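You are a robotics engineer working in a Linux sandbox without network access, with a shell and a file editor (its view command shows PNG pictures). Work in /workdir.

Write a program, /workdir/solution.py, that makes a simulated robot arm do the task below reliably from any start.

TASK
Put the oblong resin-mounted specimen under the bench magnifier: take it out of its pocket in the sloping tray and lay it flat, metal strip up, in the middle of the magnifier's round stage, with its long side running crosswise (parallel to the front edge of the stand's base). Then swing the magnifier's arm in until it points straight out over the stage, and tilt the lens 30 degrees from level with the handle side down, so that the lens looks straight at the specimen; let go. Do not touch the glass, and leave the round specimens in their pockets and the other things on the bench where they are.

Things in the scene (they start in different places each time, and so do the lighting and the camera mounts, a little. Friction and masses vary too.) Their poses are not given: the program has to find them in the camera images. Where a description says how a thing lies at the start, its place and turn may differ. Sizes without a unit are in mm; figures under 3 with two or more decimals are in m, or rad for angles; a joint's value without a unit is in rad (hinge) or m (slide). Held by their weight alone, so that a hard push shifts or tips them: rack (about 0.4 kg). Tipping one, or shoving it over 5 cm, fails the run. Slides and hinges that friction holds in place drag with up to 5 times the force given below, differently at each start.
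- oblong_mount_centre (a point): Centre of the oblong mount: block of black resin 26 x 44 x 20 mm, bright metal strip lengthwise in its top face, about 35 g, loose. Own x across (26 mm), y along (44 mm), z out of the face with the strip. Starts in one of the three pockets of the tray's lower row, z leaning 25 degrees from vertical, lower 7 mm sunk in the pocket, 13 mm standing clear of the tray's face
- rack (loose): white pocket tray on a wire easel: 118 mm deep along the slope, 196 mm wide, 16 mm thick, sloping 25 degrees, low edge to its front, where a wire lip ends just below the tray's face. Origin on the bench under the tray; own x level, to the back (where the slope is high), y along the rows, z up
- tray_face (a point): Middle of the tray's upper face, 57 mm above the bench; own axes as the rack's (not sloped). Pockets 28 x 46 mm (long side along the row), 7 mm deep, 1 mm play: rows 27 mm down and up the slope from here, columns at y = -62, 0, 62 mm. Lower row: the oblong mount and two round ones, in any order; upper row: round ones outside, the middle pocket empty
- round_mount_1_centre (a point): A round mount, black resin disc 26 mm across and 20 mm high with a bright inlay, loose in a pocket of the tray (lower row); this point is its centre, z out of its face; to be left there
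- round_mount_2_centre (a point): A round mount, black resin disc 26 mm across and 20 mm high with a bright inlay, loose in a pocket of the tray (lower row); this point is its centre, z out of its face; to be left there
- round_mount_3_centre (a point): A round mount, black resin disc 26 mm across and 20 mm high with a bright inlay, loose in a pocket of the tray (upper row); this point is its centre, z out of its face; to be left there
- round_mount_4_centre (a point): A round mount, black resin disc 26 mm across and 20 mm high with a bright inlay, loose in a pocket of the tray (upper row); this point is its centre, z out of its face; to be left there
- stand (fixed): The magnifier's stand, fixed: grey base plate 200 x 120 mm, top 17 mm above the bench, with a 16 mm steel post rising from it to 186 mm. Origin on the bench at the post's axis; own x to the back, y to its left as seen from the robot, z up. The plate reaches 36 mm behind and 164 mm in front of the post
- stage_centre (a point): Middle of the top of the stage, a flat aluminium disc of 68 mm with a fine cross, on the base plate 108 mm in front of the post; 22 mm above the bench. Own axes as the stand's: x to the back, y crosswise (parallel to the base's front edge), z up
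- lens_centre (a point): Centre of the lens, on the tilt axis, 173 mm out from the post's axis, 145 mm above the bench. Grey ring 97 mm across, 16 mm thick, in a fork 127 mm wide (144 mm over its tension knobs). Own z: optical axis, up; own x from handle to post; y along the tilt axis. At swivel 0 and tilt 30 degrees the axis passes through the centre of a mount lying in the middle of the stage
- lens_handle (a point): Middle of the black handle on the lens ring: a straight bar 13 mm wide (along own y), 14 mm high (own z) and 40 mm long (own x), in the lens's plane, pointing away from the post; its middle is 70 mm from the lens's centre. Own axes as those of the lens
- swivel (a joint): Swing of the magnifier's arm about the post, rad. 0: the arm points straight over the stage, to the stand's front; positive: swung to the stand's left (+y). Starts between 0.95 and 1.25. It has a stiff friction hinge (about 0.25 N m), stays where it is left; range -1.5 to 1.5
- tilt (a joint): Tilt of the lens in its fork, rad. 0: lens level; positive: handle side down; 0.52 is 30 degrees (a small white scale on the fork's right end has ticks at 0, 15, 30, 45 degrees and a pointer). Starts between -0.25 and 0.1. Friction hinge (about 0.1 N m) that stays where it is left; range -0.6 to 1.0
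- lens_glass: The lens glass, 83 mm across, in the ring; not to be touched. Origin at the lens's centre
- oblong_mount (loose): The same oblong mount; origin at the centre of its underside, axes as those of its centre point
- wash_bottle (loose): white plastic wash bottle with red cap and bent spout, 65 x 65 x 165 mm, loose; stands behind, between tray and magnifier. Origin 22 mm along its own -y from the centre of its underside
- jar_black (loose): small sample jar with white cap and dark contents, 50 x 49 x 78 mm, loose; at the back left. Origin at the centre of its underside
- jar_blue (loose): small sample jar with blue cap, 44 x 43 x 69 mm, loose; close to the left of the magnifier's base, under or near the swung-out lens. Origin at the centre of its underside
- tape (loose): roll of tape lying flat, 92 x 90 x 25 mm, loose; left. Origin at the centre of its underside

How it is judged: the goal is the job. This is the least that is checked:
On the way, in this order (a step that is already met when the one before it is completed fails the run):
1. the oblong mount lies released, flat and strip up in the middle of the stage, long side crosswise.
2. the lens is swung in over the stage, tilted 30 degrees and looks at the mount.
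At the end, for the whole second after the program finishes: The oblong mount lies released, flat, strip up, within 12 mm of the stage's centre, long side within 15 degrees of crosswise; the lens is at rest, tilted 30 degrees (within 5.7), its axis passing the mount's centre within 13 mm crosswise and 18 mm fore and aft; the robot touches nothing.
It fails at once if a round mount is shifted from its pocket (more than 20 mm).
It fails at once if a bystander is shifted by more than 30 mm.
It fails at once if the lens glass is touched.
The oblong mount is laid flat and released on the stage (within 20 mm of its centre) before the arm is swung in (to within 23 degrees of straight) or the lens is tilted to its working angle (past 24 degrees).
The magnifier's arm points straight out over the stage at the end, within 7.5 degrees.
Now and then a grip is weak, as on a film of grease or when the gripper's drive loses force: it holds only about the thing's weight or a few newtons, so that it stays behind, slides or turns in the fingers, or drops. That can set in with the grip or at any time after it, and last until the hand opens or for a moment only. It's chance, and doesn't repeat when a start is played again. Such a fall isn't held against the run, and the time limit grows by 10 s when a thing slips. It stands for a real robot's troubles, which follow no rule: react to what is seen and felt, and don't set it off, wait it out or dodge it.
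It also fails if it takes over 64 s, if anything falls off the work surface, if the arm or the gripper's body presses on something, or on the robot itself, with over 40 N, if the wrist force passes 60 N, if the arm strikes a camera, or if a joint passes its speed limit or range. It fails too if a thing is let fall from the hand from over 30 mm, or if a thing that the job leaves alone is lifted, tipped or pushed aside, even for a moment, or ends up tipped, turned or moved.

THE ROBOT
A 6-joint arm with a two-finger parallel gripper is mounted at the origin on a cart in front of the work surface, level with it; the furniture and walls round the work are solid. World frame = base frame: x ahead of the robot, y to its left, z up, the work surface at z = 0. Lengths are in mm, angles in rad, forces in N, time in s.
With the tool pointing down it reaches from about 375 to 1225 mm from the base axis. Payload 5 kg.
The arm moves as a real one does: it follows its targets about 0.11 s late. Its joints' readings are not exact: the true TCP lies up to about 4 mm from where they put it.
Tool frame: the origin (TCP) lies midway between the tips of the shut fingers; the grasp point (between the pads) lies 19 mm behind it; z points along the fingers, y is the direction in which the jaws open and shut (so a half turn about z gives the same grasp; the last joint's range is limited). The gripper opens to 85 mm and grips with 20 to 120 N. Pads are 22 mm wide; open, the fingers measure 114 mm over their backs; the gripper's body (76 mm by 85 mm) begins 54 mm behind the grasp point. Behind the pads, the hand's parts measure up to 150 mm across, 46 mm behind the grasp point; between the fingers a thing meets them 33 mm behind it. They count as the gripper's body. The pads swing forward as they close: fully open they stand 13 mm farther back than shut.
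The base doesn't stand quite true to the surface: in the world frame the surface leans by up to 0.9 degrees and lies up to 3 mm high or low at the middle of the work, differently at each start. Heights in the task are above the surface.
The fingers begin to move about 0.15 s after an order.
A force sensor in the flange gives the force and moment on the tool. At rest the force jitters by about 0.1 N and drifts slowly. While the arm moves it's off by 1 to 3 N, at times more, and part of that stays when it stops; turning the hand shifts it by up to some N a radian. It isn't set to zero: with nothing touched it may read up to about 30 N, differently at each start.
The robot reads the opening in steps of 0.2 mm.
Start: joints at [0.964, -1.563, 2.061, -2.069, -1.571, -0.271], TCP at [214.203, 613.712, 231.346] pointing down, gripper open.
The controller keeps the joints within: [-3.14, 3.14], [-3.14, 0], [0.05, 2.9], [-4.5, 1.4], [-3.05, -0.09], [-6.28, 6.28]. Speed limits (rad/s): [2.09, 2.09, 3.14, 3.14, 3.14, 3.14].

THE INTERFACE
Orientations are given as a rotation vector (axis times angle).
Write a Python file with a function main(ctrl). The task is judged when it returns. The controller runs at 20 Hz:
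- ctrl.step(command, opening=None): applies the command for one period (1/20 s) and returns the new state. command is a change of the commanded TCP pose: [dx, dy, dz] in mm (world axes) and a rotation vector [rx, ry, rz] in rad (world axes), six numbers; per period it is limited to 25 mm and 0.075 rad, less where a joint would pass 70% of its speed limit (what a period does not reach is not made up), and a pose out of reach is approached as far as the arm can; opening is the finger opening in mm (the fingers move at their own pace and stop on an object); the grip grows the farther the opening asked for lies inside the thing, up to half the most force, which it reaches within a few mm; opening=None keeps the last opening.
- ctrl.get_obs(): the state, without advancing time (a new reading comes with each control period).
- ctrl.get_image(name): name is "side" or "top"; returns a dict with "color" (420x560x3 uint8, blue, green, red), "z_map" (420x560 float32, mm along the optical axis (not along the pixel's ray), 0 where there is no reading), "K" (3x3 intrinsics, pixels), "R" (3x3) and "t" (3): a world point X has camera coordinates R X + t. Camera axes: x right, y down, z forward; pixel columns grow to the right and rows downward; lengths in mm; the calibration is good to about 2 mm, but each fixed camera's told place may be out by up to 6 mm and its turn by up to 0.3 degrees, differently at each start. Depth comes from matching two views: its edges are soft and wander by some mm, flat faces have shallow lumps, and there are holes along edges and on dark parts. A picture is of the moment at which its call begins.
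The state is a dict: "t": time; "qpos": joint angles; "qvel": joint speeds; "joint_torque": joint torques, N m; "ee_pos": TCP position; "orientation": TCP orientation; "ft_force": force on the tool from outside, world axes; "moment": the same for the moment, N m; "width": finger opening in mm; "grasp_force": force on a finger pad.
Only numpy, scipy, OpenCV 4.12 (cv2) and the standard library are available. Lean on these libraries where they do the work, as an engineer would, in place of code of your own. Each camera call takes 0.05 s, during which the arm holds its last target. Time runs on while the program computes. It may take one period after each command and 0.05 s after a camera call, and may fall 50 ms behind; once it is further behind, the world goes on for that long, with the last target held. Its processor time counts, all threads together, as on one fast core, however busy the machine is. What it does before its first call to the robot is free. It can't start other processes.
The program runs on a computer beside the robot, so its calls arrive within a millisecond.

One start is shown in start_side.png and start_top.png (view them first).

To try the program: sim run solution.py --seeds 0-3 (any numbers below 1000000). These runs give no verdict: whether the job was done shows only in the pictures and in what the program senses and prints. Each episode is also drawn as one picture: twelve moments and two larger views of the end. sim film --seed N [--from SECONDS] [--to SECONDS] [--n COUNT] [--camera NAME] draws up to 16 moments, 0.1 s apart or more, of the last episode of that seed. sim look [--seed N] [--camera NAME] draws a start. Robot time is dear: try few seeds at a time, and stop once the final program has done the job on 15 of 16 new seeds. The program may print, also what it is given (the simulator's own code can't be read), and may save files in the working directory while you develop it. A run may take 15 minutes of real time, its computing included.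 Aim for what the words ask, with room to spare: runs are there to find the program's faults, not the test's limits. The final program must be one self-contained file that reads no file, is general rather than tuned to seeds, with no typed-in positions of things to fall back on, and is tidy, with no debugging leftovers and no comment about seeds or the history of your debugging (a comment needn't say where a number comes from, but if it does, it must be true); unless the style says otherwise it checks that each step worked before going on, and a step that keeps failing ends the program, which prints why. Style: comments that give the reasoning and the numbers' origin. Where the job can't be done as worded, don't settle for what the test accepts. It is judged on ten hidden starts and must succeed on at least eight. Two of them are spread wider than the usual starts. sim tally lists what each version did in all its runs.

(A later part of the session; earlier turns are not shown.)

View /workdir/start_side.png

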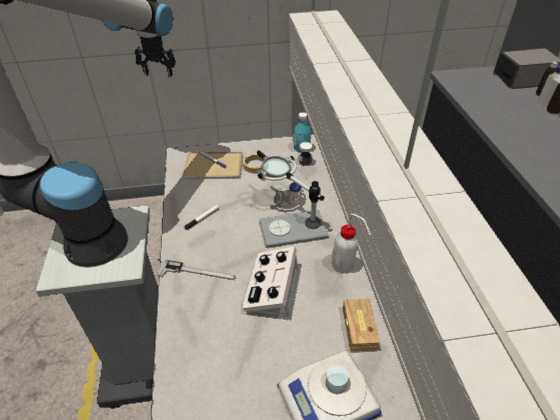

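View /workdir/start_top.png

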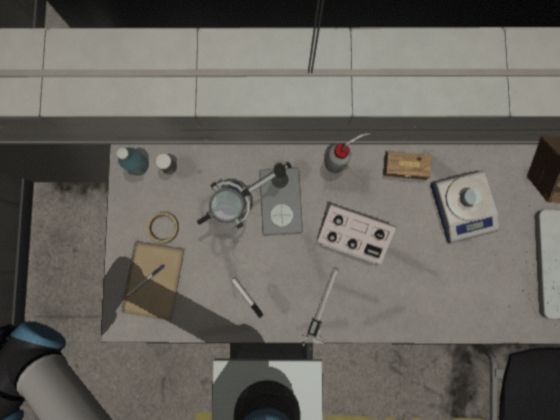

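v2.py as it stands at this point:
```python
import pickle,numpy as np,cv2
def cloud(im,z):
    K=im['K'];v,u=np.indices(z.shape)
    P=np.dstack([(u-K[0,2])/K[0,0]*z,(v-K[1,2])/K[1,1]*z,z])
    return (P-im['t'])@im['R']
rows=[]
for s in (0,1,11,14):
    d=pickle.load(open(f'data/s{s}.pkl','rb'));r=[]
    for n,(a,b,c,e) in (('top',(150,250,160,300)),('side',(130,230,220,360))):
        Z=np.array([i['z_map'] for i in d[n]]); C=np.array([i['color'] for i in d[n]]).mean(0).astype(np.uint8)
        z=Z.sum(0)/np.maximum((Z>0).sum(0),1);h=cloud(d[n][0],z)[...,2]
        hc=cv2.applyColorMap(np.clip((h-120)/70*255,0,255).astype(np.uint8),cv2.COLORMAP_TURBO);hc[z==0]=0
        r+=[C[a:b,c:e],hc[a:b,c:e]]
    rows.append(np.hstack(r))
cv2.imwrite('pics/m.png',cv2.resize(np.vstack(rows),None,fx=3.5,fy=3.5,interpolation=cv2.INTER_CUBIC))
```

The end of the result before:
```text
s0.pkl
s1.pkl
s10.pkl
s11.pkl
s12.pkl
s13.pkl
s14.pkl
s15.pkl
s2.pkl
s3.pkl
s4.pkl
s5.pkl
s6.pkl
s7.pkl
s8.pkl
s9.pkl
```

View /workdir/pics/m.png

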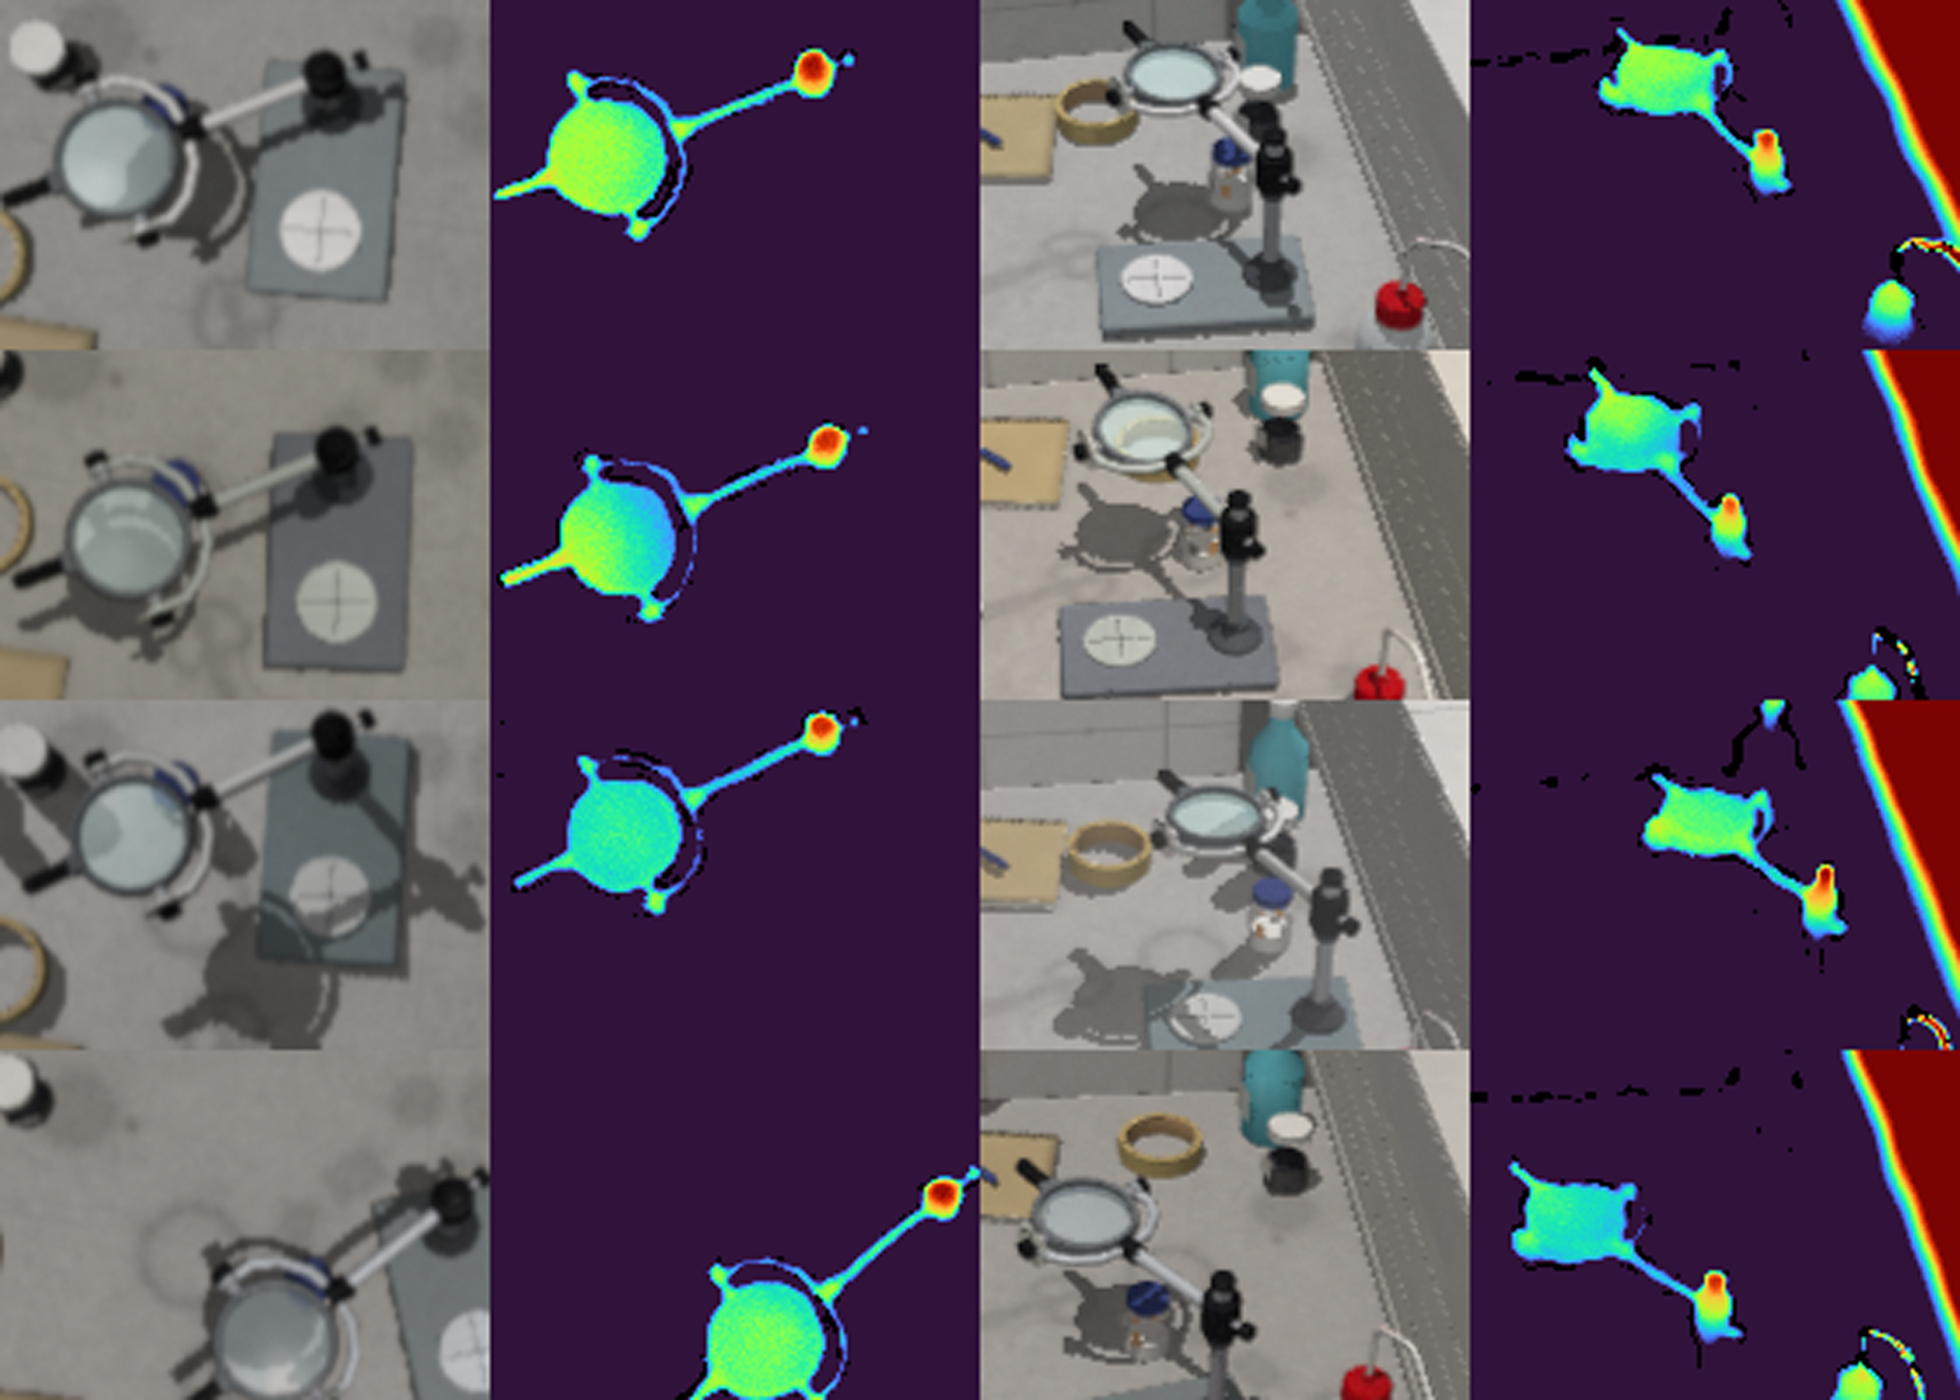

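```bash
cd /workdir; cat > p_vision.py <<'E'
import cv2
import numpy as np
from scipy.ndimage import map_coordinates
from scipy.optimize import least_squares
from scipy.spatial.transform import Rotation

# ---------------------------------------------------------------------------
# Sizes from the task description (mm, rad)
# ---------------------------------------------------------------------------
MOUNT = np.array([26.0, 44.0, 20.0])    # across, along, out of the strip's face
ROUND_RADIUS = 13.0
MOUNT_PROUD = 13.0                      # how far a mount stands out of the tray
TRAY_SLOPE = np.radians(25)
TRAY_HALF = (59.0, 98.0)                # along the slope, along the rows
TRAY_HEIGHT = 57.0                      # middle of its face
ROW, COLUMNS = 27.0, (-62.0, 0.0, 62.0)
PLATE_X, PLATE_Y, PLATE_TOP = (-164.0, 36.0), (-60.0, 60.0), 17.0
STAGE = np.array([-108.0, 0.0, 22.0])   # in the stand's frame
STAGE_RADIUS = 34.0
POST_TOP = 186.0
LENS_OUT, LENS_HEIGHT = 173.0, 145.0
RING_RADIUS, RING_HALF = 48.5, 8.0
HANDLE_OUT, HANDLE = 70.0, np.array([40.0, 13.0, 14.0])
GOAL_TILT = np.radians(30)

# The part of the bench that is searched: x from its front edge to the ledge
# at the back, y as far as both cameras see it well.
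AREA_X, AREA_Y = (260.0, 880.0), (-620.0, 620.0)
CELL = 4.0                              # height map cell, a little over a pixel
UP = np.array([0.0, 0.0, 1.0])


class Failure(Exception):
    """A step cannot be done; the message says why."""


# ---------------------------------------------------------------------------
# Geometry. A pose is a 4x4 matrix.
# ---------------------------------------------------------------------------
def pose(xyz=(0, 0, 0), rotvec=(0, 0, 0)):
    T = np.eye(4)
    T[:3, :3] = Rotation.from_rotvec(rotvec).as_matrix()
    T[:3, 3] = xyz
    return T


def apply(T, points):
    return np.asarray(points) @ T[:3, :3].T + T[:3, 3]


def unit(v):
    return v / np.linalg.norm(v, axis=-1, keepdims=True)


def flat_pose(x, y, yaw):
    return pose((x, y, 0), (0, 0, yaw))


def yaw_of(T):
    return np.arctan2(T[1, 0], T[0, 0])


def tray_face(rack):
    """Frame of the tray's face: x up the slope, z out of the face."""
    return rack @ pose((0, 0, TRAY_HEIGHT), (0, -TRAY_SLOPE, 0))


def in_pocket(face, x, y):
    """Pose of the centre of a mount that sits at (x, y) of the tray's face."""
    return face @ pose((x, y, MOUNT_PROUD - MOUNT[2] / 2))


def lens_pose(stand, swivel, tilt):
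    return (stand @ pose(rotvec=(0, 0, -swivel))
            @ pose((-LENS_OUT, 0, LENS_HEIGHT), (0, -tilt, 0)))


def handle_pose(stand, swivel, tilt):
    return lens_pose(stand, swivel, tilt) @ pose((-HANDLE_OUT, 0, 0))


def box_corners(size):
    signs = np.array(np.meshgrid(*[(-0.5, 0.5)] * 3)).reshape(3, -1).T
    return signs * size


def circle(radius, z=0.0, n=24):
    a = np.linspace(0, 2 * np.pi, n, endpoint=False)
    return np.column_stack([radius * np.cos(a), radius * np.sin(a), np.full(n, z)])


def cylinder(radius, z0, z1):
    return np.vstack([circle(radius, z0), circle(radius, z1)])


def rectangle(xs, ys, z):
    return np.array([(x, y, z) for x in xs for y in ys])


def fit_plane(points, tolerances):
    """z = a x + b y + c, refitted to the points within each tolerance in turn."""
    A = np.column_stack([points[:, :2], np.ones(len(points))])
    plane = np.array([0, 0, np.median(points[:, 2])])
    for tolerance in tolerances:
        near = np.abs(A @ plane - points[:, 2]) < tolerance
        plane = np.linalg.lstsq(A[near], points[near, 2], rcond=None)[0]
    return plane


# ---------------------------------------------------------------------------
# Cameras
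# ---------------------------------------------------------------------------
class View:
    """Several frames of one camera, averaged, in the frame `from_world` leads to."""

    def __init__(self, frames, from_world):
        first = frames[0]
        self.K = first["K"]
        told = np.eye(4)
        told[:3, :3], told[:3, 3] = first["R"], first["t"]
        self.to_camera = told @ np.linalg.inv(from_world)
        self.place = np.linalg.inv(self.to_camera)
        self.colour = np.mean([f["color"] for f in frames], axis=0, dtype=np.float32)
        self.grey = self.colour.mean(axis=2)
        depths = np.array([f["z_map"] for f in frames])
        count = (depths > 0).sum(axis=0)
        self.depth = np.where(count > 0, depths.sum(axis=0) / np.maximum(count, 1), np.nan)

    @cached_property
    def cloud(self):
        v, u = np.indices(self.depth.shape)
        rays = np.dstack([u, v, np.ones_like(u)]) @ np.linalg.inv(self.K).T
        return apply(self.place, rays * self.depth[..., None])

    @cached_property
    def points(self):
        """The cloud's points over the searched area."""
        x, y = self.cloud[..., 0], self.cloud[..., 1]
        return self.cloud[(x > AREA_X[0]) & (x < AREA_X[1]) & (y > AREA_Y[0]) & (y < AREA_Y[1])]

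    def project(self, points):
        p = apply(self.to_camera, points) @ self.K.T
        return p[..., :2] / p[..., 2:]

    def sample(self, pixels):
        return map_coordinates(self.grey, [pixels[..., 1], pixels[..., 0]], order=1, mode="nearest")

    def brightness(self, points):
        return self.sample(self.project(points))


def levelling(view):
    """The pose that takes the bench, as this camera sees it, to z = 0."""
    a, b, c = fit_plane(view.points[::7], (15, 8, 4, 4))
    x, y = np.mean(AREA_X), np.mean(AREA_Y)
    turn = np.cross(unit(np.array([-a, -b, 1])), UP)
    return pose((x, y, 0), turn) @ pose((-x, -y, -(a * x + b * y + c)))


def height_map(view):
    """Mean height per cell (rows along x); cells the camera can't see are NaN."""
    x, y, z = view.points.T
    bins = [np.arange(*AREA_X, CELL), np.arange(*AREA_Y, CELL)]
    count = np.histogram2d(x, y, bins)[0]
    total = np.histogram2d(x, y, bins, weights=z)[0]
    return np.where(count > 0, total / np.maximum(count, 1), np.nan)


def search_height_map(heights, model, reach):
    """Best (x, y, yaw, rms misfit) of `model(x, y) -> height or NaN` on the bench.

    Every place is tried at every 6 degrees. Heights are capped, so that a tall
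    neighbour at the model's rim cannot outweigh the rest.
    """
    cap = 100.0
    n = int(reach / CELL)
    seen = np.pad(np.isfinite(heights), n).astype(np.float32)
    h = np.pad(np.clip(np.nan_to_num(heights), 0, cap), n).astype(np.float32)
    gx, gy = np.mgrid[-n:n + 1, -n:n + 1] * CELL

    def correlate(image, kernel):
        return cv2.matchTemplate(image, kernel.astype(np.float32), cv2.TM_CCORR)

    best = (np.inf,)
    for yaw in np.radians(np.arange(-102, 103, 6)):
        c, s = np.cos(yaw), np.sin(yaw)
        template = model(c * gx + s * gy, c * gy - s * gx)
        used = np.isfinite(template)
        template = np.minimum(np.nan_to_num(template), cap)
        count = correlate(seen, used)
        error = correlate(h * h, used) - 2 * correlate(h, template) + correlate(seen, template ** 2)
        error = np.where(count > 0.7 * used.sum(), error / np.maximum(count, 1), np.inf)
        i, j = np.unravel_index(np.argmin(error), error.shape)
        best = min(best, (error[i, j], AREA_X[0] + (i + 0.5) * CELL, AREA_Y[0] + (j + 0.5) * CELL, yaw))
    return (*best[1:], np.sqrt(abs(best[0])))


def outline(view, corners):
    """Points about 1.5 px apart on the outline of a convex body.

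    Returns, per point, the two corners it lies between, its share of the way,
    and the outward normal in the picture.
    """
    pixels = view.project(corners)
    hull = cv2.convexHull(pixels.astype(np.float32), returnPoints=False).ravel()
    first, second = hull, np.roll(hull, -1)
    sides = pixels[second] - pixels[first]
    lengths = np.linalg.norm(sides, axis=1)
    ends = np.cumsum(lengths)
    along = np.arange(0.75, ends[-1], 1.5)
    k = np.searchsorted(ends, along)
    share = 1 - (ends[k] - along) / lengths[k]
    normals = unit(sides[k])[:, ::-1] * (1, -1)
    return first[k], second[k], share[:, None], normals


def find_edges(view, pixels, normals, polarity, reach):
    """Offset (px) of the steepest step along each normal, and its height.

    polarity: +1 for a body darker than its surroundings, -1 for a brighter
    one, 0 for either.
    """
    offsets = np.arange(-reach - 0.75, reach + 0.8, 0.25)
    profile = view.sample(pixels[:, None] + offsets[None, :, None] * normals[:, None])
    steps = profile[:, 6:] - profile[:, :-6]
    steps = steps * polarity if polarity else np.abs(steps)
    peak = steps.max(axis=1)
    # The centre of the peak's upper part is steadier than its highest sample.
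    near = np.abs(offsets[3:-3] - offsets[3:-3][steps.argmax(axis=1), None]) <= 1
    weights = np.maximum(steps - 0.7 * peak[:, None], 0) * near + 1e-9
    return weights @ offsets[3:-3] / weights.sum(axis=1), peak


def fit_outlines(bodies, start, extra=None, reaches=(3, 2, 1.5)):
    """Fit parameters so that outlines of convex bodies lie on edges in the pictures.

    bodies(params) lists (view, corners, polarity); extra(params) gives further
    residuals. Returns the parameters and the share of outline points that found
    a clear edge within 0.7 px.
    """
    params = np.array(start, float)
    for reach in reaches:
        matches = []
        for view, corners, polarity in bodies(params):
            a, b, share, normals = outline(view, corners)
            pixels = view.project(corners[a] * (1 - share) + corners[b] * share)
            offset, step = find_edges(view, pixels, normals, polarity, reach)
            # Steps of 25 grey levels count fully; the bench's texture is far below.
            matches.append((a, b, share, normals, pixels + offset[:, None] * normals,
                            np.clip(step / 25, 0, 1)))

        def misses(p):
            return np.concatenate([
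                ((view.project(corners[a] * (1 - share) + corners[b] * share) - found) * normals).sum(axis=1)
                for (view, corners, _), (a, b, share, normals, found, _) in zip(bodies(p), matches)])

        weights = np.concatenate([m[-1] for m in matches])
        params = least_squares(lambda p: np.append(misses(p) * weights, extra(p) if extra else []),
                               params, loss="cauchy", f_scale=reach / 4, x_scale="jac",
                               ftol=1e-3, max_nfev=12).x
    return params, np.mean((np.abs(misses(params)) < 0.7) & (weights > 0.4))


# ---------------------------------------------------------------------------
# Finding the things
# ---------------------------------------------------------------------------
def stand_heights(x, y):
    """Height model about the stage's centre: plate, stage and post, bare bench round them."""
    x = x + STAGE[0]
    outside = np.maximum(np.maximum(PLATE_X[0] - x, x - PLATE_X[1]), np.abs(y) - PLATE_Y[1])
    h = np.where(outside < 0, PLATE_TOP, np.where(outside < 20, 0.0, np.nan))
    h[np.hypot(x - STAGE[0], y) < STAGE_RADIUS] = STAGE[2]
    # The arm may be anywhere to the post's left, and the collar hides the post's foot.
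    h[(np.hypot(x, y) < 45) | ((y > 0) & (x > -15 - y * 0.9))] = np.nan
    h[np.hypot(x, y) < 12] = POST_TOP
    return h


def tray_heights(x, y):
    outside = np.maximum(np.abs(x) - TRAY_HALF[0] * np.cos(TRAY_SLOPE), np.abs(y) - TRAY_HALF[1])
    return np.where(outside < -3, TRAY_HEIGHT + x * np.tan(TRAY_SLOPE),
                    np.where((outside > 6) & (outside < 20), 0.0, np.nan))


def stand_bodies(view, stand):
    return [(view, apply(stand, circle(STAGE_RADIUS) + STAGE), -1),
            (view, apply(stand, rectangle(PLATE_X, PLATE_Y, PLATE_TOP)), 0)]


def find_stand(top, heights):
    x, y, yaw, misfit = search_height_map(heights, stand_heights, 175)

    def stand(p):       # turning about the stage keeps place and turn independent
        return flat_pose(*p) @ pose((-STAGE[0], 0, 0))

    params, support = fit_outlines(lambda p: stand_bodies(top, stand(p)), (x, y, yaw))
    print('stand',np.round([x,y,yaw,misfit],2),params.round(3),support)
    if support < 0.4:
        raise Failure("the magnifier's stand is not to be seen")
    return stand(params)


def find_tray(top, heights):
    """The tray's face and the pose of the oblong mount in it."""
    x, y, yaw, misfit = search_height_map(heights, tray_heights, 135)

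    def rim(p):
        return [(top, apply(tray_face(flat_pose(*p)), rectangle(*[(-h, h) for h in TRAY_HALF], 0)), -1)]

    rack, support = fit_outlines(rim, (x, y, yaw))
    face = tray_face(flat_pose(*rack))

    # A round mount may lie anywhere along its pocket. Only the oblong one is
    # dark over the whole length, on both sides of its strip.
    along = np.linspace(-19, 19, 20)

    def darkness(row, column):
        strips = rectangle((row - 9, row + 9), column + along, MOUNT_PROUD)
        return top.brightness(apply(face, strips)).reshape(2, -1).mean(axis=0)

    pockets = [(-ROW, c) for c in COLUMNS] + [(ROW, COLUMNS[0]), (ROW, COLUMNS[2])]
    profiles = [darkness(*pocket) for pocket in pockets]
    oblong = int(np.argmin([profile.mean() for profile in profiles[:3]]))
    places = [along @ (p.max() - p) / (p.max() - p).sum() for p in profiles]
    del places[oblong]
    rounds = pockets[:oblong] + pockets[oblong + 1:]

    def mounts(p):
        face = tray_face(flat_pose(*p[:3]))
        block = box_corners((*MOUNT[:2], MOUNT_PROUD)) + (*pockets[oblong], MOUNT_PROUD / 2)
        discs = [cylinder(ROUND_RADIUS, 0, MOUNT_PROUD) + (r, c + shift, 0)
                 for (r, c), shift in zip(rounds, p[3:])]
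        return [(top, apply(face, body), 1) for body in [block] + discs]

    params, support2 = fit_outlines(mounts, (*rack, *places))
    print('tray',np.round([x,y,yaw,misfit],2),rack.round(3),support,params.round(3),support2,[round(p.mean()) for p in profiles[:3]])
    if support2 < 0.5:
        raise Failure("the tray with its five mounts is not to be seen")
    face = tray_face(flat_pose(*params[:3]))
    return face, in_pocket(face, *pockets[oblong]), mounts(params)


def find_lens(views, stand):
    """(swivel, tilt) of the magnifier."""
    local = np.vstack([apply(np.linalg.inv(stand), v.points) for v in views])
    local = local[(np.abs(local[:, 2] - LENS_HEIGHT) < 50) & (np.hypot(*local[:, :2].T) < 230)]

    def on_glass(swivel):
        """Points over the middle of the lens, away from its rim's soft edge."""
        p = apply(np.linalg.inv(lens_pose(np.eye(4), swivel, 0)), local)
        return p[np.hypot(p[:, 0], p[:, 1]) < 33]

    swivel = max(np.arange(-0.6, 1.55, 0.02), key=lambda s: len(on_glass(s)))
    return swivel
E
sed -i '1i from functools import cached_property\n' p_vision.py
cat > t1.py <<'E'
import pickle,time,sys
from p_vision import *
def draw(view,bodies,c,w=50,f=5):
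    c=view.project(c).round().astype(int); x0,y0=c-w
    im=cv2.resize(np.pad(view.colour,((100,100),(100,100),(0,0)))[y0+100:y0+100+2*w,x0+100:x0+100+2*w].clip(0,255).astype(np.uint8),None,fx=f,fy=f,interpolation=cv2.INTER_CUBIC)
    for v,cs,_ in bodies:
        p=(view.project(cs)-(x0,y0)+.5)*f-.5
        cv2.polylines(im,[(cv2.convexHull(p.astype(np.float32))*16).astype(np.int32)],True,(0,255,0),1,cv2.LINE_AA,4)
    return im
if __name__=='__main__':
  T=[]
  for s in range(16):
    d=pickle.load(open(f'data/s{s}.pkl','rb'));t=time.process_time()
    V={};L={}
    for n in('top','side'):
        L[n]=levelling(View(d[n],np.eye(4)));V[n]=View(d[n],L[n])
    print(s,[(np.degrees(Rotation.from_matrix(L[n][:3,:3]).as_rotvec()[:2]).round(2),apply(L[n],(570,0,0))[2].round(1)) for n in L])
    top,side=V['top'],V['side'];h=height_map(top)
    st=find_stand(top,h);face,m,b=find_tray(top,h)
    print('t',time.process_time()-t)
    p1,q1=fit_outlines(lambda p:stand_bodies(side,pose((*p,0))@st)[:1],(0,0),reaches=(6,3,2,1.5))
    p2,q2=fit_outlines(lambda p:[(side,c+(*p,0),1) for _,c,_ in b],(0,0),reaches=(6,3,2,1.5))
    print('side shift',p1.round(1),q1,p2.round(1),q2)
    T.append(np.hstack([draw(top,stand_bodies(top,st),apply(st,(-64,0,17)),45,4),draw(top,b,face[:3,3],45,4)]))
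  cv2.imwrite('pics/m.png',np.vstack([np.hstack(T[i:i+3]) for i in range(0,15,3)]))
E
OMP_NUM_THREADS=1 python3 t1.py
```

View /workdir/pics/m.png

```text
0 [(array([-0.51, -0.11]), np.float64(-2.1)), (array([-0.64, -0.25]), np.float64(-0.2))]
stand [ 5.66e+02  6.20e+01 -1.00e-01  3.52e+00] [ 5.60944e+02  6.19610e+01 -1.09000e-01] 0.6282722513089005
tray [ 4.78e+02 -2.30e+02 -2.10e-01  9.74e+00] [ 4.69671e+02 -2.26169e+02 -1.63000e-01] 0.9930555555555556 [ 4.69664e+02 -2.25321e+02 -1.65000e-01 -3.60000e-02 -1.11000e-01
 -1.51000e-01 -3.01000e-01] 1.0 [96, 97, 34]
t 0.650122883
side shift [-6.9  3.5] 1.0 [-5.9  1.1] 0.7711864406779662
1 [(array([-0.16, -0.81]), np.float64(2.2)), (array([ 0.13, -0.8 ]), np.float64(1.5))]
stand [ 5.14e+02  3.40e+01 -1.00e-01  3.83e+00] [ 5.08434e+02  3.13230e+01 -5.70000e-02] 0.7916666666666666
tray [ 462.   -354.     -0.73    9.39] [ 460.07  -343.18    -0.751] 0.7755102040816326 [ 4.61117e+02 -3.42024e+02 -7.40000e-01 -3.23000e-01 -4.52000e-01
 -8.02000e-01 -9.99000e-01] 0.8389830508474576 [24, 81, 84]
t 0.4825407130000001
side shift [  7.6 -12.2] 1.0 [  5.6 -14. ] 0.8740157480314961
2 [(array([-0.72,  0.18]), np.float64(-2.0)), (array([-0.84,  0.32]), np.float64(-3.3))]
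stand [ 5.34e+02  2.00e+00 -1.00e-01  3.36e+00] [ 5.28232e+02  1.08500e+00 -1.01000e-01] 0.5212765957446809
tray [ 470.   -246.     -0.63    8.85] [ 464.222 -240.908   -0.618] 0.993006993006993 [ 4.63785e+02 -2.40613e+02 -6.24000e-01 -1.56000e-01 -7.20000e-02
 -3.18000e-01 -4.73000e-01] 0.9649122807017544 [96, 96, 35]
t 0.43775481299999996
side shift [-1.2  2.4] 0.868421052631579 [-0.4  1.5] 0.8559322033898306
3 [(array([-0.05,  0.71]), np.float64(0.1)), (array([0.05, 0.87]), np.float64(5.5))]
stand [ 5.34e+02 -6.00e+00  1.00e-01  4.31e+00] [ 5.25881e+02 -7.78200e+00  1.47000e-01] 0.7421052631578947
tray [ 6.02e+02 -2.86e+02 -1.00e-01  9.93e+00] [ 5.97401e+02 -2.80315e+02 -1.64000e-01] 0.9014084507042254 [ 5.97320e+02 -2.79311e+02 -1.62000e-01  1.23000e-01 -3.81000e-01
  4.10000e-01 -2.11000e-01] 0.9912280701754386 [95, 33, 100]
t 0.451435209
side shift [4.3 2.4] 1.0 [ 2.8 -0.4] 0.8842975206611571
4 [(array([ 0.12, -0.71]), np.float64(2.3)), (array([ 0.05, -0.69]), np.float64(-0.3))]
stand [ 5.66e+02  4.20e+01 -1.00e-01  3.74e+00] [ 5.62242e+02  4.31140e+01 -8.30000e-02] 0.680628272251309
tray [ 5.06e+02 -3.10e+02 -1.00e-01  8.86e+00] [ 5.01590e+02 -3.04992e+02 -9.10000e-02] 0.8951048951048951 [ 5.01778e+02 -3.03742e+02 -8.90000e-02  3.83000e-01 -1.28000e-01
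  2.84000e-01 -3.27000e-01] 1.0 [93, 35, 98]
t 0.4517860410000001
side shift [ 3.1 -0.8] 1.0 [ 4.4 -6. ] 0.792
5 [(array([-0.74, -0.1 ]), np.float64(-2.5)), (array([-0.92,  0.06]), np.float64(-2.5))]
stand [594.   118.     0.     4.06] [ 5.90021e+02  1.17650e+02 -2.90000e-02] 0.8074866310160428
tray [ 426.   -222.     -0.84    9.29] [ 419.419 -214.724   -0.851] 0.9444444444444444 [ 4.20765e+02 -2.14271e+02 -8.45000e-01 -5.71000e-01 -8.22000e-01
 -1.56000e-01 -1.36600e+00] 1.0 [33, 101, 102]
t 0.4346526970000002
side shift [-1.3  2.3] 1.0 [-1.8 -2.7] 0.9137931034482759
6 [(array([-0.04, -0.6 ]), np.float64(-8.4)), (array([-0.17, -0.4 ]), np.float64(-2.5))]
stand [494.    14.     0.     3.13] [4.89468e+02 1.28530e+01 7.00000e-03] 0.7105263157894737
tray [ 5.38e+02 -2.42e+02 -4.20e-01  9.50e+00] [ 5.29899e+02 -2.36441e+02 -4.37000e-01] 0.7412587412587412 [ 5.30375e+02 -2.35409e+02 -4.38000e-01  3.72000e-01 -2.53000e-01
  4.45000e-01 -2.39000e-01] 0.9826086956521739 [91, 44, 94]
t 0.4469275020000003
side shift [6.3 7.9] 1.0 [5.1 4.3] 0.8706896551724138
7 [(array([-0.76,  0.65]), np.float64(-2.6)), (array([-0.68,  0.29]), np.float64(1.3))]
stand [530.    54.     0.     3.72] [5.25778e+02 5.43290e+01 4.70000e-02] 0.7061855670103093
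tray [ 478.   -362.     -1.05   10.32] [ 476.621 -352.604   -1.081] 0.782312925170068 [ 4.77084e+02 -3.50882e+02 -1.07900e+00 -3.44000e-01 -4.45000e-01
 -7.70000e-02 -7.65000e-01] 0.8869565217391304 [21, 88, 90]
t 0.4382752710000002
side shift [-5.5  6.4] 1.0 [-6.5  1.3] 0.952
8 [(array([ 0.03, -0.38]), np.float64(-5.2)), (array([ 0.27, -0.41]), np.float64(3.5))]
stand [ 6.02e+02 -7.40e+01  1.00e-01  5.06e+00] [ 5.90858e+02 -7.53630e+01  1.30000e-01] 0.8617021276595744
tray [ 5.34e+02 -3.42e+02 -4.20e-01  9.90e+00] [ 5.28924e+02 -3.34993e+02 -4.72000e-01] 0.7152777777777778 [ 5.30167e+02 -3.33752e+02 -4.66000e-01 -3.17000e-01 -7.60000e-01
 -1.53000e-01 -1.04700e+00] 0.991304347826087 [40, 105, 103]
t 0.4298081199999997
side shift [ 3.4 -4.7] 1.0 [ 2.3 -8.2] 0.78125
9 [(array([ 0.33, -0.54]), np.float64(1.6)), (array([ 0.03, -0.82]), np.float64(1.1))]
stand [626.   -18.     0.     4.81] [ 6.22484e+02 -2.15020e+01  7.60000e-02] 0.6881720430107527
tray [ 5.14e+02 -3.18e+02 -2.10e-01  9.54e+00] [ 5.06599e+02 -3.13245e+02 -2.16000e-01] 0.7552447552447552 [ 5.06317e+02 -3.11845e+02 -2.18000e-01  5.23000e-01  3.02000e-01
  4.35000e-01  2.60000e-02] 0.8974358974358975 [86, 88, 28]
t 0.5790516009999997
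side shift [-13.3   3.1] 1.0 [-10.4  -0.7] 0.782258064516129
10 [(array([-0.6 , -0.64]), np.float64(-3.7)), (array([-0.51, -0.69]), np.float64(-4.6))]
stand [ 5.22e+02 -1.14e+02 -1.00e-01  3.96e+00] [ 5.15969e+02 -1.14426e+02 -5.40000e-02] 0.7553191489361702
tray [ 5.58e+02 -3.62e+02 -1.00e-01  8.81e+00] [ 5.50587e+02 -3.58960e+02 -1.12000e-01] 0.9857142857142858 [ 5.50591e+02 -3.57500e+02 -1.07000e-01 -1.51000e-01 -4.55000e-01
 -1.95000e-01 -8.00000e-01] 1.0 [39, 101, 102]
t 0.4857543720000006
side shift [-1.8  3.7] 1.0 [-1.   0.1] 0.9037037037037037
11 [(array([0.3 , 0.11]), np.float64(1.7)), (array([0.2 , 0.35]), np.float64(-2.4))]
stand [ 5.94e+02  4.60e+01 -1.00e-01  3.56e+00] [ 5.91019e+02  4.42030e+01 -6.30000e-02] 0.5
tray [ 506.   -290.     -0.84    9.4 ] [ 501.796 -283.557   -0.88 ] 0.7687074829931972 [ 5.02057e+02 -2.83971e+02 -8.82000e-01 -2.10000e-02 -3.37000e-01
  7.60000e-02 -2.88000e-01] 0.9827586206896551 [80, 79, 28]
t 0.4228543620000007
side shift [ 8.4 -0.2] 0.8333333333333334 [10.  -1.1] 0.8333333333333334
12 [(array([0.24, 0.7 ]), np.float64(-2.6)), (array([0.42, 0.48]), np.float64(0.5))]
stand [ 5.94e+02  8.20e+01 -1.00e-01  3.95e+00] [ 5.88865e+02  7.84930e+01 -5.40000e-02] 0.5508021390374331
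tray [ 462.   -242.     -0.52    9.23] [ 453.813 -235.188   -0.486] 0.7464788732394366 [ 4.53965e+02 -2.34514e+02 -4.91000e-01  3.36000e-01 -1.69000e-01
  5.51000e-01 -3.21000e-01] 0.9913793103448276 [95, 30, 100]
t 0.42140979400000056
side shift [-7.8 -0.3] 1.0 [-5.2 -5.2] 0.8376068376068376
13 [(array([-0.28, -0.33]), np.float64(-2.0)), (array([-0.3 , -0.74]), np.float64(-1.6))]
stand [ 6.02e+02  1.40e+01 -1.00e-01  4.37e+00] [ 5.96381e+02  9.54000e+00 -4.10000e-02] 0.6263157894736842
tray [ 562.   -186.     -0.84    9.66] [ 557.892 -182.138   -0.841] 0.7638888888888888 [ 5.57933e+02 -1.80978e+02 -8.34000e-01 -8.40000e-02 -2.75000e-01
 -1.98000e-01 -3.97000e-01] 0.9565217391304348 [42, 102, 103]
t 0.39989115799999997
side shift [-7.5 -1.2] 1.0 [-7.9 -3.2] 0.9017857142857143
14 [(array([0.35, 0.3 ]), np.float64(-2.7)), (array([0.31, 0.39]), np.float64(2.8))]
stand [ 5.10e+02 -7.40e+01  2.10e-01  4.18e+00] [ 5.02551e+02 -7.56170e+01  2.03000e-01] 0.8247422680412371
tray [ 506.   -286.     -0.52    9.58] [ 502.262 -279.258   -0.504] 0.9931972789115646 [ 5.02652e+02 -2.78401e+02 -5.02000e-01  4.49000e-01 -7.70000e-02
  6.10000e-01 -3.04000e-01] 0.940677966101695 [103, 38, 105]
t 0.4352732139999995
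side shift [ 0.2 -8.6] 1.0 [ -0.4 -11.9] 0.8790322580645161
15 [(array([-0.79, -0.01]), np.float64(-0.2)), (array([-0.6 ,  0.07]), np.float64(5.8))]
stand [594.   -14.     0.     4.49] [ 5.87091e+02 -1.37140e+01  3.30000e-02] 0.8324607329842932
tray [ 594.   -326.     -0.73   10.28] [ 587.201 -320.519   -0.685] 0.7414965986394558 [ 5.87319e+02 -3.19744e+02 -6.80000e-01  2.29000e-01 -5.18000e-01
  8.50000e-02 -5.00000e-01] 0.8706896551724138 [107, 49, 110]
t 0.5721298249999993
side shift [ 0.8 -0.5] 1.0 [-0.9 -4.3] 0.8861788617886179
```

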